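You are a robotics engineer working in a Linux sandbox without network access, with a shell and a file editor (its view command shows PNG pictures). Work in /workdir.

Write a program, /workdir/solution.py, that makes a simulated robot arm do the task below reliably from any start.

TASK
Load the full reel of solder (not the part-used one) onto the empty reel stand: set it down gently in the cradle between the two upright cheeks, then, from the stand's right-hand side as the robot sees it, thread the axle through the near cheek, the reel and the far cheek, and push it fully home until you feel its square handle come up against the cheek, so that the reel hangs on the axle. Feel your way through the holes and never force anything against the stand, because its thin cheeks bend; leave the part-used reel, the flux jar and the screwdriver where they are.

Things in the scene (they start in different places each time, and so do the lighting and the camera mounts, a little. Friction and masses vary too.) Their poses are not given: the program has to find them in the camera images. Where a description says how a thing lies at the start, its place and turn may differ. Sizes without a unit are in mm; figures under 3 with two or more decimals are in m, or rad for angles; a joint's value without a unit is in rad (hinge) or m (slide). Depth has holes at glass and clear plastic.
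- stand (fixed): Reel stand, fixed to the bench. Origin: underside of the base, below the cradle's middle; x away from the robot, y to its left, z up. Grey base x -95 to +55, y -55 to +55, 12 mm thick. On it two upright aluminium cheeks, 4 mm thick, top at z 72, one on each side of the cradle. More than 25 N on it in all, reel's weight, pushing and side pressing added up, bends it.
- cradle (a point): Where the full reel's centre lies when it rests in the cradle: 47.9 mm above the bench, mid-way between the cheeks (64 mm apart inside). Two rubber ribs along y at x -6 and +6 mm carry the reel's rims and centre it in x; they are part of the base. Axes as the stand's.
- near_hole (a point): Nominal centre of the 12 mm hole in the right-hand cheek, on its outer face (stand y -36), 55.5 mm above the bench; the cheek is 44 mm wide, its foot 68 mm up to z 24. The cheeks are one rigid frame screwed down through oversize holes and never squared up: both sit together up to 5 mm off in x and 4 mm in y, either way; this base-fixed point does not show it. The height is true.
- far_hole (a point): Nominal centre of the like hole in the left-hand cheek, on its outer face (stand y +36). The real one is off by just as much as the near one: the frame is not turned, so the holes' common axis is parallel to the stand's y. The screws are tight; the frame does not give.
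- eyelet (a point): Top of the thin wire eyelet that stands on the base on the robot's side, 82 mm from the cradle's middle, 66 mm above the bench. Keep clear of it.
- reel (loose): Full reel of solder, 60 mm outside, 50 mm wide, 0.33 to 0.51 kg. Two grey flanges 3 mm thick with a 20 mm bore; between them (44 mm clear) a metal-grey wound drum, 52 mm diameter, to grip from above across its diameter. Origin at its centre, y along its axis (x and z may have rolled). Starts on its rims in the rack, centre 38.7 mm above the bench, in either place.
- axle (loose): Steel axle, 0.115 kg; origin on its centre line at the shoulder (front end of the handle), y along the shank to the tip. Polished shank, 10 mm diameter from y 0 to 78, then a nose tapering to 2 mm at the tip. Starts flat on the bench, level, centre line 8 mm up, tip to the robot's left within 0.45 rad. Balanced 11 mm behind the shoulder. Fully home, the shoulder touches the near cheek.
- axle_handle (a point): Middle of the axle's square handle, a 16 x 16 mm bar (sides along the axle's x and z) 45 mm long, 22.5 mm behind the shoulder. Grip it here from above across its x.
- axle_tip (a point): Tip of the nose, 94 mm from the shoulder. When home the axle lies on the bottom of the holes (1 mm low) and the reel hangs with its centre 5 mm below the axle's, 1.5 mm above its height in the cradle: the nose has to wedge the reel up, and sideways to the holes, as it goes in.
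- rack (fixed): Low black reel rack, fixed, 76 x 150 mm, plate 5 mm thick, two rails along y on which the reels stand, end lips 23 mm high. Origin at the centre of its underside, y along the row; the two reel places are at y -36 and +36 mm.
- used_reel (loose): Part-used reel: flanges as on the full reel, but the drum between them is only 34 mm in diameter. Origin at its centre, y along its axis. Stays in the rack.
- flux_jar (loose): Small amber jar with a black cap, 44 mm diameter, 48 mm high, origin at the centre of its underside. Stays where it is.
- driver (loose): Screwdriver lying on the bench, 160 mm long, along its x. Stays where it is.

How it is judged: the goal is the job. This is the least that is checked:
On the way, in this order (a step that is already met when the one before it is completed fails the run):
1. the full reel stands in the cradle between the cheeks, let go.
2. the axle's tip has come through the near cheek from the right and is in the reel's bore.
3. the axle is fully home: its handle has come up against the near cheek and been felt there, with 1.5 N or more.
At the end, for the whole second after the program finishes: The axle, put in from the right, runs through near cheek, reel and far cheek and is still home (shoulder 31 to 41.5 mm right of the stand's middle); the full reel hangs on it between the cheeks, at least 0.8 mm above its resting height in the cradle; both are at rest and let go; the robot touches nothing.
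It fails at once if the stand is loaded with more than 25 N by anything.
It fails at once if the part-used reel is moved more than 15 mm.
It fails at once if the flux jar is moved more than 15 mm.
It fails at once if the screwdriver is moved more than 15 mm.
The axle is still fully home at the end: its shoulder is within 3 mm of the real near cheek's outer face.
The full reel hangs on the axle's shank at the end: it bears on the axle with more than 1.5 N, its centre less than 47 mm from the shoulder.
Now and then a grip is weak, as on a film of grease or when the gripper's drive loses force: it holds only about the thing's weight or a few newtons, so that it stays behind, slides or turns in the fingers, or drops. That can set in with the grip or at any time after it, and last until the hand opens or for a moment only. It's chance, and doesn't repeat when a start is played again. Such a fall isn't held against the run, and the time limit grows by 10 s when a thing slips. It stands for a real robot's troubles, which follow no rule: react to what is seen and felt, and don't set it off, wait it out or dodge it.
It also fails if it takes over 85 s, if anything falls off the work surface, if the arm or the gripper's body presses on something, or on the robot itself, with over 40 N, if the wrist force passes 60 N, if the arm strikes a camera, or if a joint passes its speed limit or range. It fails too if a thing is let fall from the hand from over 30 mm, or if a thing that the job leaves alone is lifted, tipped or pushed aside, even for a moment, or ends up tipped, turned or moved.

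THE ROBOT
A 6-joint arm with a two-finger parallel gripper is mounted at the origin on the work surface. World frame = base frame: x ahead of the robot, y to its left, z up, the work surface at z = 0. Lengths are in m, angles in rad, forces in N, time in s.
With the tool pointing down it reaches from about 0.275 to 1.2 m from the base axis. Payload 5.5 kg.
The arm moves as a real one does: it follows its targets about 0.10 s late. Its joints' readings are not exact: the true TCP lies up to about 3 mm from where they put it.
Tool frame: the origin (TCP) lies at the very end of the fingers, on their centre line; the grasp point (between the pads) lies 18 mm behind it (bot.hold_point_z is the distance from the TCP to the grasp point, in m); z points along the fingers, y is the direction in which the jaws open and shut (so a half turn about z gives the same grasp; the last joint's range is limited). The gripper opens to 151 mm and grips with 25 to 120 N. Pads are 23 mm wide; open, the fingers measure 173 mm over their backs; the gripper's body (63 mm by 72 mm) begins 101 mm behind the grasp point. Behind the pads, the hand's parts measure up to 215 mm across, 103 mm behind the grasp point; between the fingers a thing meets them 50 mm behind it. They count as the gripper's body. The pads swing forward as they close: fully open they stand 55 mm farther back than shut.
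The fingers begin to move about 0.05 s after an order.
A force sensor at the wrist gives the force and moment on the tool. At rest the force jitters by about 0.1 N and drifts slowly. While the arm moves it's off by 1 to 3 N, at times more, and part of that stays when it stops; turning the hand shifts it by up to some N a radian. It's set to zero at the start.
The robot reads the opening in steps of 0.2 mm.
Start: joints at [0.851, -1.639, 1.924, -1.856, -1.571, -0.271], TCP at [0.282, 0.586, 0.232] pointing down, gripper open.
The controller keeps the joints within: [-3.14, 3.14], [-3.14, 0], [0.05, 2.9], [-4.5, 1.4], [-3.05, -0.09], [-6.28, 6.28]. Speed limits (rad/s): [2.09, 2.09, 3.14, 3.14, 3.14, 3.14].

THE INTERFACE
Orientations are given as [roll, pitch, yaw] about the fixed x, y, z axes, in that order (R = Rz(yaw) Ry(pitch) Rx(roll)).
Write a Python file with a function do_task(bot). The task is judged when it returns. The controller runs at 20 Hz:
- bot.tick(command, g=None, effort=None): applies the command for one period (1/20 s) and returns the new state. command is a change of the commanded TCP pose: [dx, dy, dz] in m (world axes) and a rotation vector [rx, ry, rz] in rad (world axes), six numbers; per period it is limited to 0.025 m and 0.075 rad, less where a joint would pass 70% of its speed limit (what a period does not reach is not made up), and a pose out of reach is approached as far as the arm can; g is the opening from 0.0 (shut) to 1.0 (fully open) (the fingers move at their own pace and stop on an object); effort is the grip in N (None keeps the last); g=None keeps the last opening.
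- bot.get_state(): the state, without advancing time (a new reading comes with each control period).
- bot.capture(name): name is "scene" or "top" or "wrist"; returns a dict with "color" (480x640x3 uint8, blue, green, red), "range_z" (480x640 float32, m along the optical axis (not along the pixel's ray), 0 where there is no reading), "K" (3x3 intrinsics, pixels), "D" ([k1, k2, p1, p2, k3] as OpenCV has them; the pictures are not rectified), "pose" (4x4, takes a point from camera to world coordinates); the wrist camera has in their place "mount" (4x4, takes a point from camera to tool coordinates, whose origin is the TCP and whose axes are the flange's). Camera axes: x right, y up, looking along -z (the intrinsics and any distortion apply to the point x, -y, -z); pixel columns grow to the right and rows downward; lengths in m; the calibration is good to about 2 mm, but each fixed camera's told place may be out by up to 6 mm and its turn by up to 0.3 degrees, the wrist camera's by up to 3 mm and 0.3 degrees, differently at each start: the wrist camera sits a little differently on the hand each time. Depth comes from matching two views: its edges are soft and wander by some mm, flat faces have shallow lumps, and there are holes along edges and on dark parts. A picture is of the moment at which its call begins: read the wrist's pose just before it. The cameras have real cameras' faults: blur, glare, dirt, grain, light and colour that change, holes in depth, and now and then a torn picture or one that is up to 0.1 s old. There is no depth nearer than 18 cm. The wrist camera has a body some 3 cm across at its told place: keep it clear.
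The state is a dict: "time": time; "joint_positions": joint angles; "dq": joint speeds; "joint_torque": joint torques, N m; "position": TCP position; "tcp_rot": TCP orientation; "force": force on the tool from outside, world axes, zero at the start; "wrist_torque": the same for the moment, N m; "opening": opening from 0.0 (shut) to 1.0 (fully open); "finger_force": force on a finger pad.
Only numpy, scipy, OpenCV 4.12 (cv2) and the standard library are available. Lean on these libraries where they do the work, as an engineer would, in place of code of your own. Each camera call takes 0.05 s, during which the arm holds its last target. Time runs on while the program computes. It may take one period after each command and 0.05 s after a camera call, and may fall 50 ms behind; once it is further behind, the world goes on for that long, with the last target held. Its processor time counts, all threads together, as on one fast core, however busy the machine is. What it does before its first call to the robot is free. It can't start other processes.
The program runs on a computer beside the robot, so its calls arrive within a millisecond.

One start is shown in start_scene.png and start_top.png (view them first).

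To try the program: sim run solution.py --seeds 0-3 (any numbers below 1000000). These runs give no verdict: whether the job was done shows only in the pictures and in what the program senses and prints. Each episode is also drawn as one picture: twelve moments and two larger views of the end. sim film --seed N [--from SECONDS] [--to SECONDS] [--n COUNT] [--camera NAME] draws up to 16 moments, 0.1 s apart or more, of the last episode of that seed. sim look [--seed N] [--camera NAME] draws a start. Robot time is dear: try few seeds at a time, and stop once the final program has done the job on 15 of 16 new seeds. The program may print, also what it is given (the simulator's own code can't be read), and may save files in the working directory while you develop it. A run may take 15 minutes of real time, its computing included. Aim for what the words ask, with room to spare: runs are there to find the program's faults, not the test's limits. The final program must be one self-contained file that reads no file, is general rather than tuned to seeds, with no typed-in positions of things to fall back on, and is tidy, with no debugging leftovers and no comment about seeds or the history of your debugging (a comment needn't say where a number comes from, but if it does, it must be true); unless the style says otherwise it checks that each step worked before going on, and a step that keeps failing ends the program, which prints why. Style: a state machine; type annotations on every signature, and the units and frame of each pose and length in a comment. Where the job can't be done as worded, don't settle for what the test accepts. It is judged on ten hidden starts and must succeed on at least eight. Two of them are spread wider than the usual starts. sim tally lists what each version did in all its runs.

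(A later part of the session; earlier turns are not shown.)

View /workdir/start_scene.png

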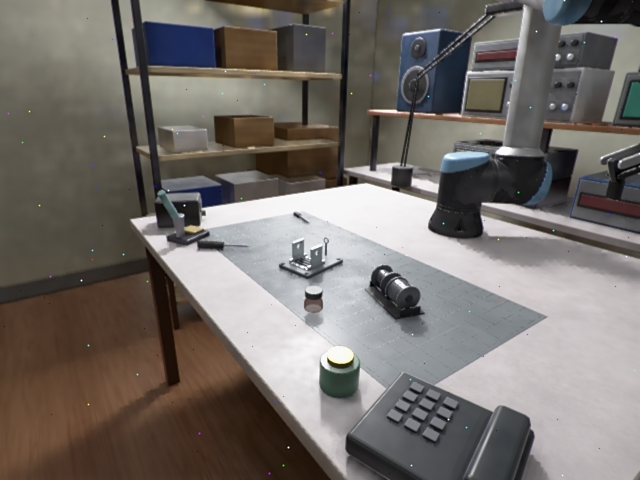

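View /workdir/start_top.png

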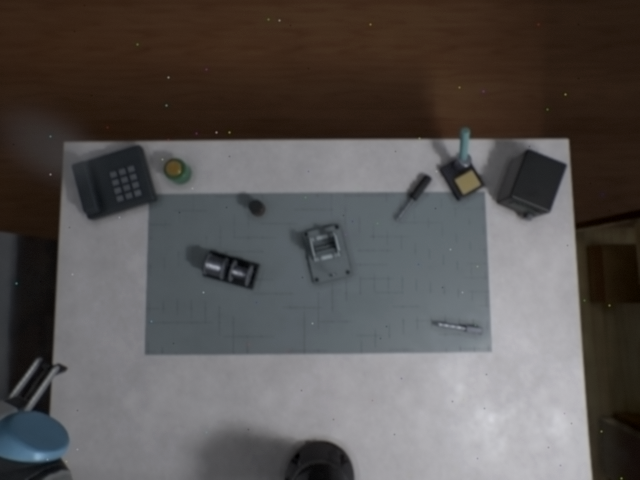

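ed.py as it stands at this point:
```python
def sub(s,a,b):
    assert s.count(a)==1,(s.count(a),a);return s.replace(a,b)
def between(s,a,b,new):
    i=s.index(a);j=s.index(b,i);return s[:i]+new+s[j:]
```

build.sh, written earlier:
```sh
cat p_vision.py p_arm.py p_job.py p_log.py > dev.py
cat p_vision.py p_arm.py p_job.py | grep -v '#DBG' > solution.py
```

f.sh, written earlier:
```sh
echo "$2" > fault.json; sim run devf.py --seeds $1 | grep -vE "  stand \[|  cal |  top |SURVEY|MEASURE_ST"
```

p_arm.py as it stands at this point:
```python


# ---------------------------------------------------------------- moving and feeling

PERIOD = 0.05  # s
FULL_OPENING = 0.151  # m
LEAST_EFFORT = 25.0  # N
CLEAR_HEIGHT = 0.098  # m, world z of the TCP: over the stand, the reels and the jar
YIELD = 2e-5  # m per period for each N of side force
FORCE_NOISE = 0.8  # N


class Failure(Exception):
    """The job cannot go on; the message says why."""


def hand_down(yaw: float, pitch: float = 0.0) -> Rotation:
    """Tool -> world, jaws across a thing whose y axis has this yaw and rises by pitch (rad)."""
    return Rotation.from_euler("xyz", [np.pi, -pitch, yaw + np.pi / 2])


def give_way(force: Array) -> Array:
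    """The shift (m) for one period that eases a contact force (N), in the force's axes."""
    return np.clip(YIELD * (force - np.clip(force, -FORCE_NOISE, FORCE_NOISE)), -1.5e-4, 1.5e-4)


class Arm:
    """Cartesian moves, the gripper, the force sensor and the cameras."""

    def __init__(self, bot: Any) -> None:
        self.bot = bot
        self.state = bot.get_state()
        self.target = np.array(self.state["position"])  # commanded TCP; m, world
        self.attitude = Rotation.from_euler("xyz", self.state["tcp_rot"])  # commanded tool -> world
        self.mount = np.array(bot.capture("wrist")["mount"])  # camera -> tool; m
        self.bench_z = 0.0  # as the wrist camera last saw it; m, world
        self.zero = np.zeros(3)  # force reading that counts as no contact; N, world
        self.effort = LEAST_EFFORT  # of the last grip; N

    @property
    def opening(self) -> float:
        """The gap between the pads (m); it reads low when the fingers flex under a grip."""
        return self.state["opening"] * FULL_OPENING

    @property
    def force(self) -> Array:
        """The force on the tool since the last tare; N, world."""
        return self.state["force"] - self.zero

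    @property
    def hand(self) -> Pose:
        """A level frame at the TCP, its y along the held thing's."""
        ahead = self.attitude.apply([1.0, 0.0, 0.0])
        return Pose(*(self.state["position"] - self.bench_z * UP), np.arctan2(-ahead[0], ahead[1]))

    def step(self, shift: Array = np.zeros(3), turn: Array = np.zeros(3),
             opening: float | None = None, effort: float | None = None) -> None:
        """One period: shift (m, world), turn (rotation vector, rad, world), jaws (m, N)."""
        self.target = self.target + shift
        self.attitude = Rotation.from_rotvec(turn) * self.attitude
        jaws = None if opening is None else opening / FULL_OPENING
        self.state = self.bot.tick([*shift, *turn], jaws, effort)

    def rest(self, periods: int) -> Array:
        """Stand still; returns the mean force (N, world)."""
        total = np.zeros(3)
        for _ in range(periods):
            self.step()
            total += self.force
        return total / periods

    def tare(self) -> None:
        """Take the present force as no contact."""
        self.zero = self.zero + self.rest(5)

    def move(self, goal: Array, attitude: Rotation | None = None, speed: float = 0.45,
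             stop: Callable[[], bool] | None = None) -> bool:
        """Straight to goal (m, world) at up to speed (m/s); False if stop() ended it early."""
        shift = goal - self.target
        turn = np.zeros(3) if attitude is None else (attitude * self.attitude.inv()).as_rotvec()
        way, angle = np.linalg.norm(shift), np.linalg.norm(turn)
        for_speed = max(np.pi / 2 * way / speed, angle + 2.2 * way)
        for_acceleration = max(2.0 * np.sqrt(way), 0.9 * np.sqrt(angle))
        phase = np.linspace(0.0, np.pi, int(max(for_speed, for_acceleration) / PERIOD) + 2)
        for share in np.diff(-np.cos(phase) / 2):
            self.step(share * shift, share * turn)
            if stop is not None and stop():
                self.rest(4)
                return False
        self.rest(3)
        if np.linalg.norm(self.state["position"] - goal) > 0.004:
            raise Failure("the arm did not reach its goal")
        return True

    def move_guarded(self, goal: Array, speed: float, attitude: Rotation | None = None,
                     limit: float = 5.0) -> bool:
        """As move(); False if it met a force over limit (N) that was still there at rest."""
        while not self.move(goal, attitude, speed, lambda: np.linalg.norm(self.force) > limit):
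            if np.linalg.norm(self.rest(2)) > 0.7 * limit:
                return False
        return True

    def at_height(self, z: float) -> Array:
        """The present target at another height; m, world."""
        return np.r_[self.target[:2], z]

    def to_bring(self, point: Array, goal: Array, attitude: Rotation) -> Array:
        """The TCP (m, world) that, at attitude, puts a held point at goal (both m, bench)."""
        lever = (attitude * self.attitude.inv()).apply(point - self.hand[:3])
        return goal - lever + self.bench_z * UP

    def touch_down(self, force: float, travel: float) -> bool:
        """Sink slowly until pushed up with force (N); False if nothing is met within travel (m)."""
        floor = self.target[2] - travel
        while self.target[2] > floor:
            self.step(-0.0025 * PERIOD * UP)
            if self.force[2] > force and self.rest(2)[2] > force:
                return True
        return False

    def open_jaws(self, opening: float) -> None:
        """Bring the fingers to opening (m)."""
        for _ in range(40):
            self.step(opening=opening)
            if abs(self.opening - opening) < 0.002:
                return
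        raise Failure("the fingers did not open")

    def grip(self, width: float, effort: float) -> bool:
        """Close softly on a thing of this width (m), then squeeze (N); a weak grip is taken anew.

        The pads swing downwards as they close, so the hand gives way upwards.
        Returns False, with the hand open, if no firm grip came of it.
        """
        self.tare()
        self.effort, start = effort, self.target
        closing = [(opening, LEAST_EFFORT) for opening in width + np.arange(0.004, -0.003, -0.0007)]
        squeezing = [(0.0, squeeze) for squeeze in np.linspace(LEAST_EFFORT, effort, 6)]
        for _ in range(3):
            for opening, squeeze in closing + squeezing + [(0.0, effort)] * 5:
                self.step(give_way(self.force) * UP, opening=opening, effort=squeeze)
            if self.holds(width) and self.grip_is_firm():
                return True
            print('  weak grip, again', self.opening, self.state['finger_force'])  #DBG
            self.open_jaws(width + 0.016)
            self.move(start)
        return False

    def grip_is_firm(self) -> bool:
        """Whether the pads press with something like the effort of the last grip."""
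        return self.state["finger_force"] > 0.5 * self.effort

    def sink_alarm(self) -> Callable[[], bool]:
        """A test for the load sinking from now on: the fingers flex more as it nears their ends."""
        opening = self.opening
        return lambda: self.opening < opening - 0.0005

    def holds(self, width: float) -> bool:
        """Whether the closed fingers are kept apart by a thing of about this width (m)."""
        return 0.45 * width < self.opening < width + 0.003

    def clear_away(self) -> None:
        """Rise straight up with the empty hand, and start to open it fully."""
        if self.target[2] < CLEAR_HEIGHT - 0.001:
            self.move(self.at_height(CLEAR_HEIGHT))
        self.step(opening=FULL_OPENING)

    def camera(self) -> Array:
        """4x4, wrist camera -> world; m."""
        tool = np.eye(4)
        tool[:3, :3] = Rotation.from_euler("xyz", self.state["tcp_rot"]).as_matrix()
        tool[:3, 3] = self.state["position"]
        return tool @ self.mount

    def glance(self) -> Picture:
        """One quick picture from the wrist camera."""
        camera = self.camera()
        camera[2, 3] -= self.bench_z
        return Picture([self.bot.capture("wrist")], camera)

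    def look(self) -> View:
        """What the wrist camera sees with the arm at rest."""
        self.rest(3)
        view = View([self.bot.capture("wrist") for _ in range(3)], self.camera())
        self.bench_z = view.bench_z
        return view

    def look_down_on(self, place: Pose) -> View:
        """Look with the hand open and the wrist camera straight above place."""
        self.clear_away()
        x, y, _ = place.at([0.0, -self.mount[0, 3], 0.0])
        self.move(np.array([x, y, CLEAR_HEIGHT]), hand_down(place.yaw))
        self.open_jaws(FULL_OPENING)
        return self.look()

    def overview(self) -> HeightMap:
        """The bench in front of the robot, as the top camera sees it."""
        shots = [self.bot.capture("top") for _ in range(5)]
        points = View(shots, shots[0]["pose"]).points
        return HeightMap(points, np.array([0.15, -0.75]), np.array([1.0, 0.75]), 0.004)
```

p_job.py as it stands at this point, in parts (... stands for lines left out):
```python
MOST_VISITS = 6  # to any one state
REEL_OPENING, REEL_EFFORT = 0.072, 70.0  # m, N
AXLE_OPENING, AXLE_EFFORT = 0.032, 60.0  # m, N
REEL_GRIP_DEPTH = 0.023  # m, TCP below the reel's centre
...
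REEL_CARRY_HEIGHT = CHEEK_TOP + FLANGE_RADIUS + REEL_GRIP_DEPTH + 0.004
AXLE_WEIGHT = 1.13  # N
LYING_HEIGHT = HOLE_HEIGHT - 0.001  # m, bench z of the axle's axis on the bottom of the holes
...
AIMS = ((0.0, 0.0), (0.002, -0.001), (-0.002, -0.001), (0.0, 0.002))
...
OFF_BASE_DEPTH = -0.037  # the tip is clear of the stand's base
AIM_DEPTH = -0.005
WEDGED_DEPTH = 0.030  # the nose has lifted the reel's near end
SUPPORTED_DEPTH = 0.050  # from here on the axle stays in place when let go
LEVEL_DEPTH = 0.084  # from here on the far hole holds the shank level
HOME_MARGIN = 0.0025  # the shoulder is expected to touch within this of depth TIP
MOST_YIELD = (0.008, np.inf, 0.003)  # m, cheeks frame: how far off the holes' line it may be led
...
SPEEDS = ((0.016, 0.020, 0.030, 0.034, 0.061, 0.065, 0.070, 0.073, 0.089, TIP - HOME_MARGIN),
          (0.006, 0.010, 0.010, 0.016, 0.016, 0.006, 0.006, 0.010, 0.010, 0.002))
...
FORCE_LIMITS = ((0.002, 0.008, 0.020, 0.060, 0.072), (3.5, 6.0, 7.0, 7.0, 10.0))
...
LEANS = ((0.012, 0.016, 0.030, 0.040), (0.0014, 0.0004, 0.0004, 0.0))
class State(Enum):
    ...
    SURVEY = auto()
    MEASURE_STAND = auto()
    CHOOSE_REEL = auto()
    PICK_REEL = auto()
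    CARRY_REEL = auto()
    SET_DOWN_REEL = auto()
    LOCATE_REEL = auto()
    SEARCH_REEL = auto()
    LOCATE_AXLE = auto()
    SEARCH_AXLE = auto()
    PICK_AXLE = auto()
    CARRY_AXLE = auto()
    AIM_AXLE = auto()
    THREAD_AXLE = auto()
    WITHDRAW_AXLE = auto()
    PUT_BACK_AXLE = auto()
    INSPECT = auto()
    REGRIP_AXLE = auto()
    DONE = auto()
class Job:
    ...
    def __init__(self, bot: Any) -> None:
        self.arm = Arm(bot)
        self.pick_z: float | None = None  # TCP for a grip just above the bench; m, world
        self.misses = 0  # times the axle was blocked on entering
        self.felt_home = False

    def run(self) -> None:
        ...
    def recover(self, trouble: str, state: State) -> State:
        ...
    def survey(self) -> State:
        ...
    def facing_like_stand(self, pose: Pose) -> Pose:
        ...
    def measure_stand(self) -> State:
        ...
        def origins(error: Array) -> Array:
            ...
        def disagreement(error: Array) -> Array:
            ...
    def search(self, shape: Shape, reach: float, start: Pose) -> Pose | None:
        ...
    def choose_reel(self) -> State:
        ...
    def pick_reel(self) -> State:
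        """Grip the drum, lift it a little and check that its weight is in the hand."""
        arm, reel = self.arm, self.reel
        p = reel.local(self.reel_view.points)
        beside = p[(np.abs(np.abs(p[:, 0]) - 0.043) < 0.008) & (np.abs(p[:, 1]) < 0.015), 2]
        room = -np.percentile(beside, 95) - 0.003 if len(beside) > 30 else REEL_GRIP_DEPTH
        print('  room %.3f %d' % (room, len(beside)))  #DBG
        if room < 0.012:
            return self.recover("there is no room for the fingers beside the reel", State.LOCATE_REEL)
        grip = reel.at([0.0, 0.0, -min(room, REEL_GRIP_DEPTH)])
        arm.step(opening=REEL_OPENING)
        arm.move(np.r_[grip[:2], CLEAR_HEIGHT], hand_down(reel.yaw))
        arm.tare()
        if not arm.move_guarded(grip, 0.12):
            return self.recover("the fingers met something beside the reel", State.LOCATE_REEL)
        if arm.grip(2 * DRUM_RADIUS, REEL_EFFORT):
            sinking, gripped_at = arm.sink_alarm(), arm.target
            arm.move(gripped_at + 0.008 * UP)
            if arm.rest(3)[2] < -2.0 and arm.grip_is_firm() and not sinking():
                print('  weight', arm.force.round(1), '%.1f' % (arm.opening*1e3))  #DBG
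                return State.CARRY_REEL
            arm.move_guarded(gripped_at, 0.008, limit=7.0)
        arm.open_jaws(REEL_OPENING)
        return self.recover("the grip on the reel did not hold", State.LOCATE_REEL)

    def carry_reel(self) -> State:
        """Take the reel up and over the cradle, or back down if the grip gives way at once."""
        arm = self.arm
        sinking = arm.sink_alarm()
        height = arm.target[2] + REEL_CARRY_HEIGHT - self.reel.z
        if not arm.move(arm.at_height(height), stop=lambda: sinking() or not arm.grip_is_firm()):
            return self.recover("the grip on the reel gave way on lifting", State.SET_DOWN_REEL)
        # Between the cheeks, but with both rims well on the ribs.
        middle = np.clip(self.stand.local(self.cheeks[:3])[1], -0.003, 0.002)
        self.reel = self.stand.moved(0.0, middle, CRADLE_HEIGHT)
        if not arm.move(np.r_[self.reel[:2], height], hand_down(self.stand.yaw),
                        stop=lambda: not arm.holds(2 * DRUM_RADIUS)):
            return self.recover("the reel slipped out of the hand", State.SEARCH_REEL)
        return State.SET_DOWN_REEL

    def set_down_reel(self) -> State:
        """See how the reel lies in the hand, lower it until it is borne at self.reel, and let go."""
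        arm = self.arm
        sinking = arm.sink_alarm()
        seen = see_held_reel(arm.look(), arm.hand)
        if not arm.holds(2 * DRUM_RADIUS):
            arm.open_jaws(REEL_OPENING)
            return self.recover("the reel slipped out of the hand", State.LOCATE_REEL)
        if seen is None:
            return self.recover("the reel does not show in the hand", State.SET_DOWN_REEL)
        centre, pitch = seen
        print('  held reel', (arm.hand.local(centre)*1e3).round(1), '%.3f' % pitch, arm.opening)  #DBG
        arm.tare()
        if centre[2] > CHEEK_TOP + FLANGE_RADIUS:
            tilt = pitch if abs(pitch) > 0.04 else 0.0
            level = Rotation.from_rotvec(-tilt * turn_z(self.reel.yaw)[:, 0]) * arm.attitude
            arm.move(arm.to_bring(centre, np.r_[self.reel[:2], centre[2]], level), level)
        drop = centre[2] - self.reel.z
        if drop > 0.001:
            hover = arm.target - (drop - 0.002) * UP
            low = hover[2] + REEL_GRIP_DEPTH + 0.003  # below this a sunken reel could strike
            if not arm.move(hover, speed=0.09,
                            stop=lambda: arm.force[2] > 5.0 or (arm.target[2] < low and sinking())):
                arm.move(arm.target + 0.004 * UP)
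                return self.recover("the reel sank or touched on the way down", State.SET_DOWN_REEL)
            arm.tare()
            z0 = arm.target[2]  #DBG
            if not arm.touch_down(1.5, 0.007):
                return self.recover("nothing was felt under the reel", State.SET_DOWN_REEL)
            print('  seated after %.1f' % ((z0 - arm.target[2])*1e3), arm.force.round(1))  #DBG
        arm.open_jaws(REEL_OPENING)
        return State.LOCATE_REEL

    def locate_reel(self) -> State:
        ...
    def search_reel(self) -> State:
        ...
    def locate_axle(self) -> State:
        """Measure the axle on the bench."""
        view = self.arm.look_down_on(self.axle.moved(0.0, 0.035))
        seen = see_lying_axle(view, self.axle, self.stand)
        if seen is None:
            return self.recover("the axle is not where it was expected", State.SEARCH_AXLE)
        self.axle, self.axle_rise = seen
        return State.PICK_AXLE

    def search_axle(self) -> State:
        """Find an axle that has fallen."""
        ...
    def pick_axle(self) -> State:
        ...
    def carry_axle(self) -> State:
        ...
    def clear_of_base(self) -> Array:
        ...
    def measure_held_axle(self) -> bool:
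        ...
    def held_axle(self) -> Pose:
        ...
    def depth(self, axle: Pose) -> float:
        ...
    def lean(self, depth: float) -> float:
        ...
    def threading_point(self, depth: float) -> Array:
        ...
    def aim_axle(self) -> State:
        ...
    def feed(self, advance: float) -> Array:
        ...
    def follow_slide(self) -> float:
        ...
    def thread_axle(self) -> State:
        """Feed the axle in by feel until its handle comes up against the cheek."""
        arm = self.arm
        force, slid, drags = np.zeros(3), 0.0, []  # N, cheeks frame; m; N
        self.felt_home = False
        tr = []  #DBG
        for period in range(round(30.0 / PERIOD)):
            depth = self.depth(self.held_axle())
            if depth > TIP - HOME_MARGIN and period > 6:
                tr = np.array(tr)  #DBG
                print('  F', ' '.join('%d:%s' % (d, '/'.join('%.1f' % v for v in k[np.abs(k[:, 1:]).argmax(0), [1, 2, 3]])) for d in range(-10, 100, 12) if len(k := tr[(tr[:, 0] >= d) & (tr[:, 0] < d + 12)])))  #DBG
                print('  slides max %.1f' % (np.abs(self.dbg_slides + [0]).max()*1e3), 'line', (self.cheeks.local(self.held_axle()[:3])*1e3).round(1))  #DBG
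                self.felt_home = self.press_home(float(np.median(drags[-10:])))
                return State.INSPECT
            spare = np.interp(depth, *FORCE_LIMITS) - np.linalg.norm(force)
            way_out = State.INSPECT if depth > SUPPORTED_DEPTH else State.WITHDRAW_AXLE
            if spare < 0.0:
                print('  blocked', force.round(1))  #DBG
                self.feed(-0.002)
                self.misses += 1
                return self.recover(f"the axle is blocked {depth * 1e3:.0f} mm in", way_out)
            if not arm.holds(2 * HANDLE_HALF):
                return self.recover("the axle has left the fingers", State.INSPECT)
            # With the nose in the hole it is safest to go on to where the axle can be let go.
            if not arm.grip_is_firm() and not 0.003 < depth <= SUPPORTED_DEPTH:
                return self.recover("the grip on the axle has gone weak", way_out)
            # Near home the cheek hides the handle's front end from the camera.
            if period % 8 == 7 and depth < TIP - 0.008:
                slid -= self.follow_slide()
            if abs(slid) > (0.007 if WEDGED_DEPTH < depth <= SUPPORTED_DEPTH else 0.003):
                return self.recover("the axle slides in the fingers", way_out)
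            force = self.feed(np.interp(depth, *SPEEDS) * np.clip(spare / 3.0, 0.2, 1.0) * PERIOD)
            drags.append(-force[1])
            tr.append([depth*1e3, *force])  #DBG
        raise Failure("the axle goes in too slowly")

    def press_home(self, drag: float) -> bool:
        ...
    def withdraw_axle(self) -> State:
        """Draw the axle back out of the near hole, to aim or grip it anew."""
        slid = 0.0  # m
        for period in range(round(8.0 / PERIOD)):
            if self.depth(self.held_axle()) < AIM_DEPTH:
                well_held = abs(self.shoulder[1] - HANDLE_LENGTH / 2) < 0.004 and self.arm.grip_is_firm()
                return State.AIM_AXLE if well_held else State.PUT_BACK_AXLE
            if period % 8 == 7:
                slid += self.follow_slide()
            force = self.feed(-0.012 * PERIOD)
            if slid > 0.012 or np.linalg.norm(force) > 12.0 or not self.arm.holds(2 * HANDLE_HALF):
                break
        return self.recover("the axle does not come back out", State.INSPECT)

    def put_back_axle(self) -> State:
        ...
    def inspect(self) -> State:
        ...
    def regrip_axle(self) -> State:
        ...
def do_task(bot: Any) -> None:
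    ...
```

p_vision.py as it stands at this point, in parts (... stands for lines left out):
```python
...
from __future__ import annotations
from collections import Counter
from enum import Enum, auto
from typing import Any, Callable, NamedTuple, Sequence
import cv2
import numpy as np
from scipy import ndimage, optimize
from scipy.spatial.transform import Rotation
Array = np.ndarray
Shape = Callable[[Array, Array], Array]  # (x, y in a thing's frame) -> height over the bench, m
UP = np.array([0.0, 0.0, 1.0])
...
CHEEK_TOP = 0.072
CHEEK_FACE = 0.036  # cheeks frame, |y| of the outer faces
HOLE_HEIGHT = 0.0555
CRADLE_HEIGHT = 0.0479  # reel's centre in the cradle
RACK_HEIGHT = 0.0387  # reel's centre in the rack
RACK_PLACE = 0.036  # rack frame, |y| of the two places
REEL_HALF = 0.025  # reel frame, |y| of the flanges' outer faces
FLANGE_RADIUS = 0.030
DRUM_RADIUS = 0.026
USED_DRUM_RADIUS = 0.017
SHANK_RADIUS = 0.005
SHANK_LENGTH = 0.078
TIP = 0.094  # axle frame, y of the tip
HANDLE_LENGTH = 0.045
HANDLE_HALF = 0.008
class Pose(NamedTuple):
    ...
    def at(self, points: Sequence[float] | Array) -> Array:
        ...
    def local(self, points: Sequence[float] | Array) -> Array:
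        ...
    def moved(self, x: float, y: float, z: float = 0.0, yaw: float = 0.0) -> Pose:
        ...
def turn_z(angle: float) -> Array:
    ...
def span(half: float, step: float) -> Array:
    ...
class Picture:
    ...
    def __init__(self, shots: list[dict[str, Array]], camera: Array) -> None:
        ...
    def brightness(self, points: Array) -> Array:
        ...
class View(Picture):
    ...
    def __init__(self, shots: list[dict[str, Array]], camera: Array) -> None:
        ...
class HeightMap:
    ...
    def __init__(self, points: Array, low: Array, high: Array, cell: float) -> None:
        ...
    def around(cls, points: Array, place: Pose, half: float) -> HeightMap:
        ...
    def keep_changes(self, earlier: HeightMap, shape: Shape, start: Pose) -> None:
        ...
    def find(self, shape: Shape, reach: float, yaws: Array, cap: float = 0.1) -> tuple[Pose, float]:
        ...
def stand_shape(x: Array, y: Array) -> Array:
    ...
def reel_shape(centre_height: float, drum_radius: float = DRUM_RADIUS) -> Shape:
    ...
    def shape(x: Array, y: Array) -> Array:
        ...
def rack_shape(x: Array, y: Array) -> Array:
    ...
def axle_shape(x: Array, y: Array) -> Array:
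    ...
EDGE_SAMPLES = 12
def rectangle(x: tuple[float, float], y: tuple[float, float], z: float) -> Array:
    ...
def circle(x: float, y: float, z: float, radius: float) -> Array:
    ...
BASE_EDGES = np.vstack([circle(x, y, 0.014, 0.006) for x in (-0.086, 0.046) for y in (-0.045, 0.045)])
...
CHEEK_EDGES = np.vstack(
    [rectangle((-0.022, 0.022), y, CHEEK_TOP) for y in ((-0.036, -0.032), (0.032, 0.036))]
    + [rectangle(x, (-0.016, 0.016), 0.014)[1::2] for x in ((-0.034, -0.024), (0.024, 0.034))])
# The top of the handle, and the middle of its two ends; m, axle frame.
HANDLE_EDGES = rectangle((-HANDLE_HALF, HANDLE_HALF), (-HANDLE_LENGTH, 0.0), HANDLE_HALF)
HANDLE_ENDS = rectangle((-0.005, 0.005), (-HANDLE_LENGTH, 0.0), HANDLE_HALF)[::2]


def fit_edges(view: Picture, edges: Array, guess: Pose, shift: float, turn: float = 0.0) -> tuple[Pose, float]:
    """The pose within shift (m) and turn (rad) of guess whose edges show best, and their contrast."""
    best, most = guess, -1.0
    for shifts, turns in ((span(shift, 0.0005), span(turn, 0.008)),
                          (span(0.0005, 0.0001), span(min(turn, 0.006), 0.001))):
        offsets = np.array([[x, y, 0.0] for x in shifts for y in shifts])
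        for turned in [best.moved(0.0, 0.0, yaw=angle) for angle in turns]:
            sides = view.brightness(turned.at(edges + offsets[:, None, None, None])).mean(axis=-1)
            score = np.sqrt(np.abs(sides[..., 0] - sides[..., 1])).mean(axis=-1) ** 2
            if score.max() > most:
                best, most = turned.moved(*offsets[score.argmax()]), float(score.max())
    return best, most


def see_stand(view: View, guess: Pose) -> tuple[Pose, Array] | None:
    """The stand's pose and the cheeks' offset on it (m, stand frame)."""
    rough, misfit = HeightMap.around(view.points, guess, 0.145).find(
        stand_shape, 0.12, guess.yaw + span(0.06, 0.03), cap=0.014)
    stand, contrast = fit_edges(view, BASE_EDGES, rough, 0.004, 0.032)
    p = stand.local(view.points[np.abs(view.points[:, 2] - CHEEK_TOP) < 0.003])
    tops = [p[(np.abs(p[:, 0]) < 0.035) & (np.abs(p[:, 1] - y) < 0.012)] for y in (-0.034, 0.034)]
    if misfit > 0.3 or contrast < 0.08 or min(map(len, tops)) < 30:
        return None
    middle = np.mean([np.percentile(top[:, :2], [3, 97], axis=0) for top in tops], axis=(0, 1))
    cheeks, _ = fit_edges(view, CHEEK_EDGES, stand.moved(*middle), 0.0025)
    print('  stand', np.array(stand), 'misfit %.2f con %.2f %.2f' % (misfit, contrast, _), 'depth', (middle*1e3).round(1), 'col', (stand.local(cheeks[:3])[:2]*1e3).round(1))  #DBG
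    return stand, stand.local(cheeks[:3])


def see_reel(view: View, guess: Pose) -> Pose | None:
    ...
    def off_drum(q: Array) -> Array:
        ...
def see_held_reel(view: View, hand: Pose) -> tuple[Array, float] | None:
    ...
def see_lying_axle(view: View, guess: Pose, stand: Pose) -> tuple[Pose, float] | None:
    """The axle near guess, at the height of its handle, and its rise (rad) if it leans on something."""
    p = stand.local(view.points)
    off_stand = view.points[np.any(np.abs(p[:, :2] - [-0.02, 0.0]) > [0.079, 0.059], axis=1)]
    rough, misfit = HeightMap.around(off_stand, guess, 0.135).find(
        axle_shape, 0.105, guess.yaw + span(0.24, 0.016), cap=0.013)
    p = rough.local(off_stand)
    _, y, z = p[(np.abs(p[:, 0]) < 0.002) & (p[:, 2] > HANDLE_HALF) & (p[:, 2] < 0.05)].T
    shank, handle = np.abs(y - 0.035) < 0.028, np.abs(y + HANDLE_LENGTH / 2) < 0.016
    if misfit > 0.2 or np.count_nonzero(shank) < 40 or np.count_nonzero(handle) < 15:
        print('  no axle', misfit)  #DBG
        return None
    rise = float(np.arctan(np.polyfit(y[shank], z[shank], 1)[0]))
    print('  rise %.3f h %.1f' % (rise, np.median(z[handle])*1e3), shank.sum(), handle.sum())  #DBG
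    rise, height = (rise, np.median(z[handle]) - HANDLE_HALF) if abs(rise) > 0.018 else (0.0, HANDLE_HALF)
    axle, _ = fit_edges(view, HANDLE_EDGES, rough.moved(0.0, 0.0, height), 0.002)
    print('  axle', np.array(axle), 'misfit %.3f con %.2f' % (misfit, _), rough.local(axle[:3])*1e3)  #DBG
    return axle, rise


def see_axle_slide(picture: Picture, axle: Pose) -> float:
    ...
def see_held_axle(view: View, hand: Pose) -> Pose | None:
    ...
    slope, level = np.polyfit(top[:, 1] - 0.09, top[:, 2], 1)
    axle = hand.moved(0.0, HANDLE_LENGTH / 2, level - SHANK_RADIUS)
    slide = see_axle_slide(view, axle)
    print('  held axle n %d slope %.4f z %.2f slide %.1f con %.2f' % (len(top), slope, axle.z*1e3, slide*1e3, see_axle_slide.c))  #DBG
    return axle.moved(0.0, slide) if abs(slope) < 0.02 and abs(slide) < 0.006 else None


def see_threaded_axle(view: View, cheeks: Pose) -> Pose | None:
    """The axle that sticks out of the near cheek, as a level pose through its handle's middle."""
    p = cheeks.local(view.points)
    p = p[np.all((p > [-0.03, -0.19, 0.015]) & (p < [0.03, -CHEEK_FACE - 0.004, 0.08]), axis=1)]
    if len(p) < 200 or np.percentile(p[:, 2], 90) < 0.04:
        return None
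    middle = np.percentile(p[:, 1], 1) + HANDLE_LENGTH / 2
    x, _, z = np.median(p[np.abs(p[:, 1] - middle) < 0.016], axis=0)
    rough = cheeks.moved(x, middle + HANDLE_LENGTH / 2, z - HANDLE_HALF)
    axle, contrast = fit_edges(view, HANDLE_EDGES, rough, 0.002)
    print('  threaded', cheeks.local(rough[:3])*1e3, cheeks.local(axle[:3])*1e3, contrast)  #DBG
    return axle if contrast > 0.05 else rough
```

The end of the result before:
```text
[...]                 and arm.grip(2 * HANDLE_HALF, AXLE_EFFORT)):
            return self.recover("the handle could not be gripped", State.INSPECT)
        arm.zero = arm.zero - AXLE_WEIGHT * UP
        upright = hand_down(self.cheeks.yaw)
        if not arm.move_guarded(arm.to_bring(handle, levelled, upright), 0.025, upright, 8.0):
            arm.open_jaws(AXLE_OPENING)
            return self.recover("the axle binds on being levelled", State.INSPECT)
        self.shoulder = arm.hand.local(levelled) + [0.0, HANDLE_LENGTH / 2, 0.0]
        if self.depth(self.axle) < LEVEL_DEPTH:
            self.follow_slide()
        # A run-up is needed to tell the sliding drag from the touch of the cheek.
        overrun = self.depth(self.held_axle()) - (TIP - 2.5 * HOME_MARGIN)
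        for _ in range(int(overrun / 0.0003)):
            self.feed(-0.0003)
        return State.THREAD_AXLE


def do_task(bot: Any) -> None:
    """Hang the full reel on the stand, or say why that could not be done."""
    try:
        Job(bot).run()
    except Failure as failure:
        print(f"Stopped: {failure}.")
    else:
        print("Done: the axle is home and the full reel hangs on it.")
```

```bash
cd /workdir; python3 - <<'E'
from ed import *
s=open('p_arm.py').read()
s=between(s,"    def sink_alarm","    def holds",'''    def sink_alarm(self, closing: float = 0.0005) -> Callable[[], bool]:
        """A test for the load sinking from now on, by the fingers closing further (m).

        They flex more the nearer to their ends they bear.
        """
        opening = self.opening
        return lambda: self.opening < opening - closing

''')
open('p_arm.py','w').write(s)
s=open('p_job.py').read()
s=sub(s,"        sinking = arm.sink_alarm()\n        seen =","        sinking, falling = arm.sink_alarm(), arm.sink_alarm(0.004)\n        seen =")
s=sub(s,'''            if not arm.move(hover, speed=0.09,
                            stop=lambda: arm.force[2] > 5.0 or (arm.target[2] < low and sinking())):
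''','''            if not arm.move(hover, speed=0.09, stop=lambda: (
                    arm.force[2] > 5.0 or falling() or (arm.target[2] < low and sinking()))):
''')
s=sub(s,"# below this a sunken reel could strike","# m, world: a sunken reel may strike below")
s=sub(s,'''                well_held = abs(self.shoulder[1] - HANDLE_LENGTH / 2) < 0.004 and self.arm.grip_is_firm()
                return State.AIM_AXLE if well_held else State.PUT_BACK_AXLE
''','''                return State.PUT_BACK_AXLE if self.grip_in_doubt else State.AIM_AXLE
''')
s=sub(s,"        self.felt_home = False\n\n","        self.grip_in_doubt = False  # the axle has slid or the grip weakened in threading\n        self.felt_home = False\n\n")
s=sub(s,"            spare = np.interp(depth, *FORCE_LIMITS)",'''            # Near home the cheek hides the handle's front end from the camera.
            if period % 8 == 7 and depth < TIP - 0.008:
                slid += self.follow_slide()
            self.grip_in_doubt = abs(slid) > 0.003 or not arm.grip_is_firm()
            spare = np.interp(depth, *FORCE_LIMITS)''')
s=sub(s,'''            # Near home the cheek hides the handle's front end from the camera.
            if period % 8 == 7 and depth < TIP - 0.008:
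                slid -= self.follow_slide()
''','')
# keep the reaction to a block ahead of the camera call
s=sub(s,'''            # Near home the cheek hides the handle's front end from the camera.
            if period % 8 == 7 and depth < TIP - 0.008:
''','''            spare = np.interp(depth, *FORCE_LIMITS) - np.linalg.norm(force)  # N
            # Near home the cheek hides the handle's front end from the camera.
            if period % 8 == 7 and depth < TIP - 0.008 and spare > 0.0:
''')
s=sub(s,"            spare = np.interp(depth, *FORCE_LIMITS) - np.linalg.norm(force)\n","")
s=sub(s,"# times the axle was blocked on entering","# times the axle was blocked")
open('p_job.py','w').write(s)
s=open('p_vision.py').read()
s=sub(s,"def fit_edges(view: Picture, edges: Array, guess: Pose, shift: float, turn","def fit_edges(view: Picture, edges: Array, guess: Pose,\n              shift: float, turn")
s=sub(s,"    rise, height = (rise, np.median(z[handle]) - HANDLE_HALF) if abs(rise) > 0.018 else (0.0, HANDLE_HALF)\n",
"    height = np.median(z[handle]) - HANDLE_HALF\n    if abs(rise) < 0.018:  # flat on the bench\n        rise, height = 0.0, HANDLE_HALF\n")
open('p_vision.py','w').write(s)
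E
sh build.sh
sh f.sh 16 '[{"state":"set_down_reel","at":1.45,"for":0.15,"w":52.5},{"state":"none","when":"carry_axle","dx":[-0.0045,0,0]}]' | sed -n '1,2p;10,$p'
```

```text
seed 16: ran (49.09 s, 0.99 s of it while the program computed)
  peaks (forces smoothed over 0.04 s; joint_speed as a share of its limit): {'wrist_N': 8.44, 'joint_speed': 0.56}
    13.2 CARRY_REEL
    15.4 SET_DOWN_REEL
      held reel [-0.  -1.1 23.9] -0.002 0.04936738726790451
      >>> fault on 16.8
      >>> fault off 17.0 0.0
    17.4 s: the reel sank or touched on the way down; next: SET_DOWN_REEL
    17.4 SET_DOWN_REEL
    18.2 s: the reel slipped out of the hand; next: LOCATE_REEL
    18.2 LOCATE_REEL
      reel [ 0.5141 -0.1065  0.     -0.0732] misfit 0.051 [-0.1 47.6  1.9 -3.8 25.3] 0.32
      reel in stand [-0.8 -3.8 47.6]
    19.7 LOCATE_AXLE
      rise -0.001 h 15.7 226 106
      axle [ 0.5576 -0.3089  0.008  -0.248 ] misfit 0.023 con 0.36 [0.5 1.5 8. ]
    21.1 PICK_AXLE
      held axle n 413 slope -0.0033 z 22.03 slide -0.2 con 0.38
    27.5 CARRY_AXLE
      >>> cheeks misplaced
      held axle n 415 slope -0.0026 z 54.73 slide 0.0 con 0.41
    29.0 AIM_AXLE
      held axle n 416 slope -0.0066 z 54.31 slide 0.0 con 0.41
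    31.3 THREAD_AXLE
      F -10:0.4/-0.3/0.3 2:3.3/-2.3/-0.4 14:4.4/-3.2/-1.0 26:2.5/-1.8/-1.0 38:2.3/-1.5/-1.3 50:2.0/-1.3/-1.5 62:2.3/-1.9/-1.5 74:1.8/-4.1/-1.8 86:1.4/-2.8/-1.4
      slides max 0.4 line [  4.3 -38.3  53.8]
      home drag 2.5 push 6.8 at 0.5
    45.5 INSPECT
      threaded [  4.7628 -36.6531  54.082 ] [  4.7628 -36.0531  54.082 ] 0.7240891021476573
      reel [ 0.5157 -0.0995  0.     -0.0232] misfit 0.115 [ -0.2  49.  -46.7  -3.8  25.4] 0.32
      final reel [ 4.6  7.1 49. ] rise 1.4
    The handle is 0.1 mm off the cheek; the reel has risen 1.4 mm from the cradle.
    Done: the axle is home and the full reel hangs on it.
    log 39998
seed 16 drawn, picture: /workdir/pics/film_24_16.png
1 run
```

```bash
cd /workdir; grep -nE "DBG|dbg|seed" solution.py; python3 - <<'E'
import ast
t=ast.parse(open('solution.py').read())
print([f.name for f in ast.walk(t) if isinstance(f,ast.FunctionDef) and (f.returns is None or any(a.annotation is None and a.arg not in('self','cls') for a in f.args.args))])
E
sim run solution.py --seeds 1000-1007
```

```text
[]
seed 1000: ran (51.53 s, 0.88 s of it while the program computed)
  peaks (forces smoothed over 0.04 s; joint_speed as a share of its limit): {'wrist_N': 7.8, 'joint_speed': 0.44}
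  printed:
    The handle is -0.0 mm off the cheek; the reel has risen 1.0 mm from the cradle.
    Done: the axle is home and the full reel hangs on it.
seed 1001: ran (52.56 s, 1.01 s of it while the program computed)
  peaks (forces smoothed over 0.04 s; joint_speed as a share of its limit): {'wrist_N': 8.8, 'joint_speed': 0.5}
  printed:
    The handle is 0.3 mm off the cheek; the reel has risen 1.6 mm from the cradle.
    Done: the axle is home and the full reel hangs on it.
seed 1002: ran (50.93 s, 0.92 s of it while the program computed)
  peaks (forces smoothed over 0.04 s; joint_speed as a share of its limit): {'wrist_N': 7.78, 'joint_speed': 0.51}
  printed:
    48.9 s: the reel is not seen to hang on the axle; next: INSPECT
    The handle is 0.2 mm off the cheek; the reel has risen 1.8 mm from the cradle.
    Done: the axle is home and the full reel hangs on it.
seed 1003: stopped at 58.57 s: the force at the wrist passed 60 N (58.57 s, 0.99 s of it while the program computed)
  peaks (forces smoothed over 0.04 s; joint_speed as a share of its limit): {'wrist_N': 60.06, 'joint_speed': 0.47}
  printed:
    50.8 s: the handle is 37 mm off the cheek; next: REGRIP_AXLE
    54.0 s: the handle could not be gripped; next: INSPECT
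    56.0 s: the handle is 88 mm off the cheek; next: REGRIP_AXLE
seed 1004: ran (52.36 s, 0.91 s of it while the program computed)
  peaks (forces smoothed over 0.04 s; joint_speed as a share of its limit): {'wrist_N': 11.05, 'joint_speed': 0.46}
  printed:
    The handle is 0.3 mm off the cheek; the reel has risen 1.6 mm from the cradle.
    Done: the axle is home and the full reel hangs on it.
seed 1005: ran (49.79 s, 0.94 s of it while the program computed)
  peaks (forces smoothed over 0.04 s; joint_speed as a share of its limit): {'wrist_N': 7.99, 'joint_speed': 0.49}
  printed:
    The handle is 0.2 mm off the cheek; the reel has risen 1.5 mm from the cradle.
    Done: the axle is home and the full reel hangs on it.
seed 1006: ran (50.18 s, 0.88 s of it while the program computed)
  peaks (forces smoothed over 0.04 s; joint_speed as a share of its limit): {'wrist_N': 7.72, 'joint_speed': 0.57}
  printed:
    The handle is 0.0 mm off the cheek; the reel has risen 1.2 mm from the cradle.
    Done: the axle is home and the full reel hangs on it.
seed 1007: ran (52.14 s, 0.84 s of it while the program computed)
  peaks (forces smoothed over 0.04 s; joint_speed as a share of its limit): {'wrist_N': 9.46, 'joint_speed': 0.45}
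  printed:
    49.4 s: the reel is not seen to hang on the axle; next: INSPECT
    50.1 s: the reel is not seen to hang on the axle; next: INSPECT
    The handle is -0.1 mm off the cheek; the reel has risen 1.3 mm from the cradle.
    Done: the axle is home and the full reel hangs on it.
seed 1000 drawn, picture: /workdir/pics/film_32_1000.png
seed 1001 drawn, picture: /workdir/pics/film_32_1001.png
seed 1002 drawn, picture: /workdir/pics/film_32_1002.png
seed 1003 drawn, picture: /workdir/pics/film_32_1003.png
seed 1004 drawn, picture: /workdir/pics/film_32_1004.png
seed 1005 drawn, picture: /workdir/pics/film_32_1005.png
seed 1006 drawn, picture: /workdir/pics/film_32_1006.png
seed 1007 drawn, picture: /workdir/pics/film_32_1007.png
8 run
```

View /workdir/pics/film_32_1003.png

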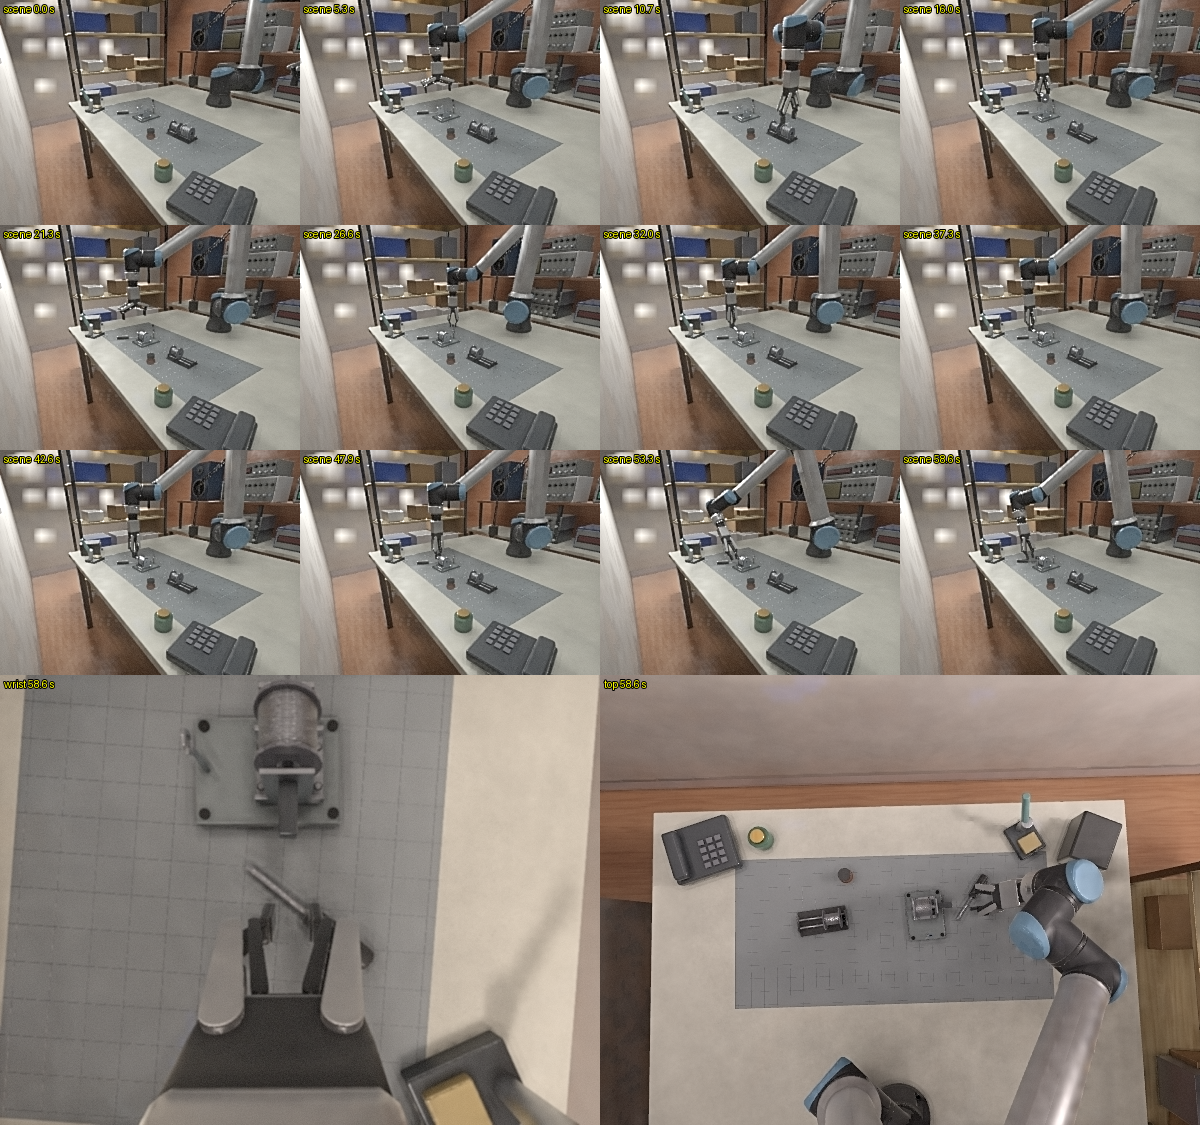

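```bash
cd /workdir; python3 - <<'E'
from ed import *
s=open('p_vision.py').read()
s=between(s,"def see_threaded_axle","    x, _, z = np.median(p[np.abs(p[:, 1] - middle)",'''def see_threaded_axle(view: View, cheeks: Pose) -> Pose | None:
    """The axle that sticks out of the near cheek, as a level pose through its handle's middle.

    Only an unbroken, straight bar that starts at the hole counts: other things may lie below it.
    """
    p = cheeks.local(view.points)
    p = p[np.all((p > [-0.02, -0.19, 0.015]) & (p < [0.02, -CHEEK_FACE - 0.004, 0.08]), axis=1)]
    out = -p[:, 1] - CHEEK_FACE
    below_top = LYING_HEIGHT + (SHANK_RADIUS + HANDLE_HALF) / 2 - p[:, 2]
    on_line = np.abs(below_top - np.outer(np.arange(-0.1, 0.56, 0.02), out)) < 0.004
    p = p[on_line[on_line.sum(axis=1).argmax()]]
    along = np.r_[-CHEEK_FACE - 0.004, np.sort(p[:, 1])[::-1], -np.inf]
    rear = along[np.argmax(np.diff(along) < -0.008)]
    p = p[p[:, 1] >= rear]
    if len(p) < 200:
        return None
    middle = np.percentile(p[:, 1], 1) + HANDLE_LENGTH / 2
''')
s=sub(s,"def see_stand(",'''def room_for_fingers(view: View, grip: Pose, opening: float) -> float:
    """How far (m) below grip the fingers can go at this opening (m) before they meet something."""
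    p = grip.local(view.points)
    under = (np.abs(np.abs(p[:, 0]) - opening / 2 - 0.007) < 0.008) & (np.abs(p[:, 1]) < 0.015)
    return -float(np.percentile(p[under, 2], 95)) if under.any() else 0.0


def see_stand(''')
open('p_vision.py','w').write(s)
s=open('p_job.py').read()
s=between(s,"        p = reel.local(self.reel_view.points)","        if room <","        room = room_for_fingers(self.reel_view, reel, REEL_OPENING) - 0.003\n")
s=sub(s,"        self.axle, self.axle_rise = seen\n",'''        self.axle, self.axle_rise = seen
        print('  room', room_for_fingers(view, self.axle.moved(0.0, -HANDLE_LENGTH / 2), AXLE_OPENING))  #DBG
        if room_for_fingers(view, self.axle.moved(0.0, -HANDLE_LENGTH / 2), AXLE_OPENING) < 0.004:
            return self.recover("there is no room for the fingers beside the axle", State.LOCATE_AXLE)
''')
open('p_job.py','w').write(s)
E
sh build.sh; sim run dev.py --seeds 1003 | grep -E "^seed|peaks|room|INSPECT|threaded|reel|home|Done|log|next"; sim run dev.py --seeds 1007 | grep -E "^seed|peaks|room|INSPECT|threaded|reel|home|Done|log|next"
```

```text
seed 1003: ran (52.37 s, 1.07 s of it while the program computed)
  peaks (forces smoothed over 0.04 s; joint_speed as a share of its limit): {'wrist_N': 10.46, 'joint_speed': 0.47}
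      reel [0.5923 0.1806 0.     0.14  ] misfit 0.115 [  2.6  38.3 -19.1  -1.3  16.9] 0.29
      reel [0.5852 0.2534 0.     0.14  ] misfit 0.027 [  0.4  38.6 -11.2  -1.7  25.4] 0.32
      held reel [-0.  -0.8 22.7] 0.005 0.04936738726790451
      reel [ 0.6183 -0.0966  0.      0.0822] misfit 0.051 [-0.7 48.1  1.  -1.9 24.9] 0.31
      reel in stand [-1.4  2.5 48.1]
      room 0.006888934619273611
      home drag 1.8 push 6.0 at 0.6
    48.8 INSPECT
      threaded [  0.3    -34.6997  54.1032] [  0.3    -36.3997  54.1032] 0.30396898035729036
      reel [ 0.6197 -0.0905  0.      0.0822] misfit 0.117 [ 0.2 49.  -0.5  0.8 25.5] 0.32
      final reel [-0.   6.8 49. ] rise 0.9
    The handle is 0.4 mm off the cheek; the reel has risen 0.9 mm from the cradle.
    Done: the axle is home and the full reel hangs on it.
    log 59732
seed 1003 drawn, picture: /workdir/pics/film_33_1003.png
seed 1007: ran (51.75 s, 1.1 s of it while the program computed)
  peaks (forces smoothed over 0.04 s; joint_speed as a share of its limit): {'wrist_N': 9.46, 'joint_speed': 0.45}
      reel [ 0.5523  0.3592  0.     -0.28  ] misfit 0.110 [ 2.4 38.7 14.5  6.1 16.6] 0.29
      reel [ 0.5737  0.4283  0.     -0.28  ] misfit 0.032 [ 0.5 38.4 -0.1  0.8 25.6] 0.32
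      held reel [ 0.   0.2 23.1] 0.005 0.049565649867374
      reel [ 0.5745  0.1637  0.     -0.1522] misfit 0.043 [-0.1 47.7  0.9 -4.4 25.3] 0.30
      reel in stand [-1.   2.6 47.7]
      room 0.006836672938860346
      home drag 1.3 push 5.9 at 0.6
    47.5 INSPECT
      threaded [  0.0971 -34.6903  54.0727] [ -0.0029 -36.1903  54.0727] 0.6062885861943446
      reel [ 0.5777  0.1842  0.     -0.0022] misfit 0.117 [   0.7   48.8 -120.4   40.    25.9] 0.54
      final reel [-0.1 20.5 48.8] rise 1.2
    49.5 s: the reel is not seen to hang on the axle; next: INSPECT
    49.5 INSPECT
      threaded [  0.2309 -34.8882  54.0989] [  0.0309 -35.9882  54.0989] 0.5666549502303622
      reel [ 0.5762  0.1722  0.     -0.1522] misfit 0.112 [  0.4  49.2 -11.5  -0.7  25.2] 0.33
      final reel [-0.1  8.3 49.2] rise 1.5
    The handle is -0.0 mm off the cheek; the reel has risen 1.5 mm from the cradle.
    Done: the axle is home and the full reel hangs on it.
    log 57698
seed 1007 drawn, picture: /workdir/pics/film_34_1007.png
```

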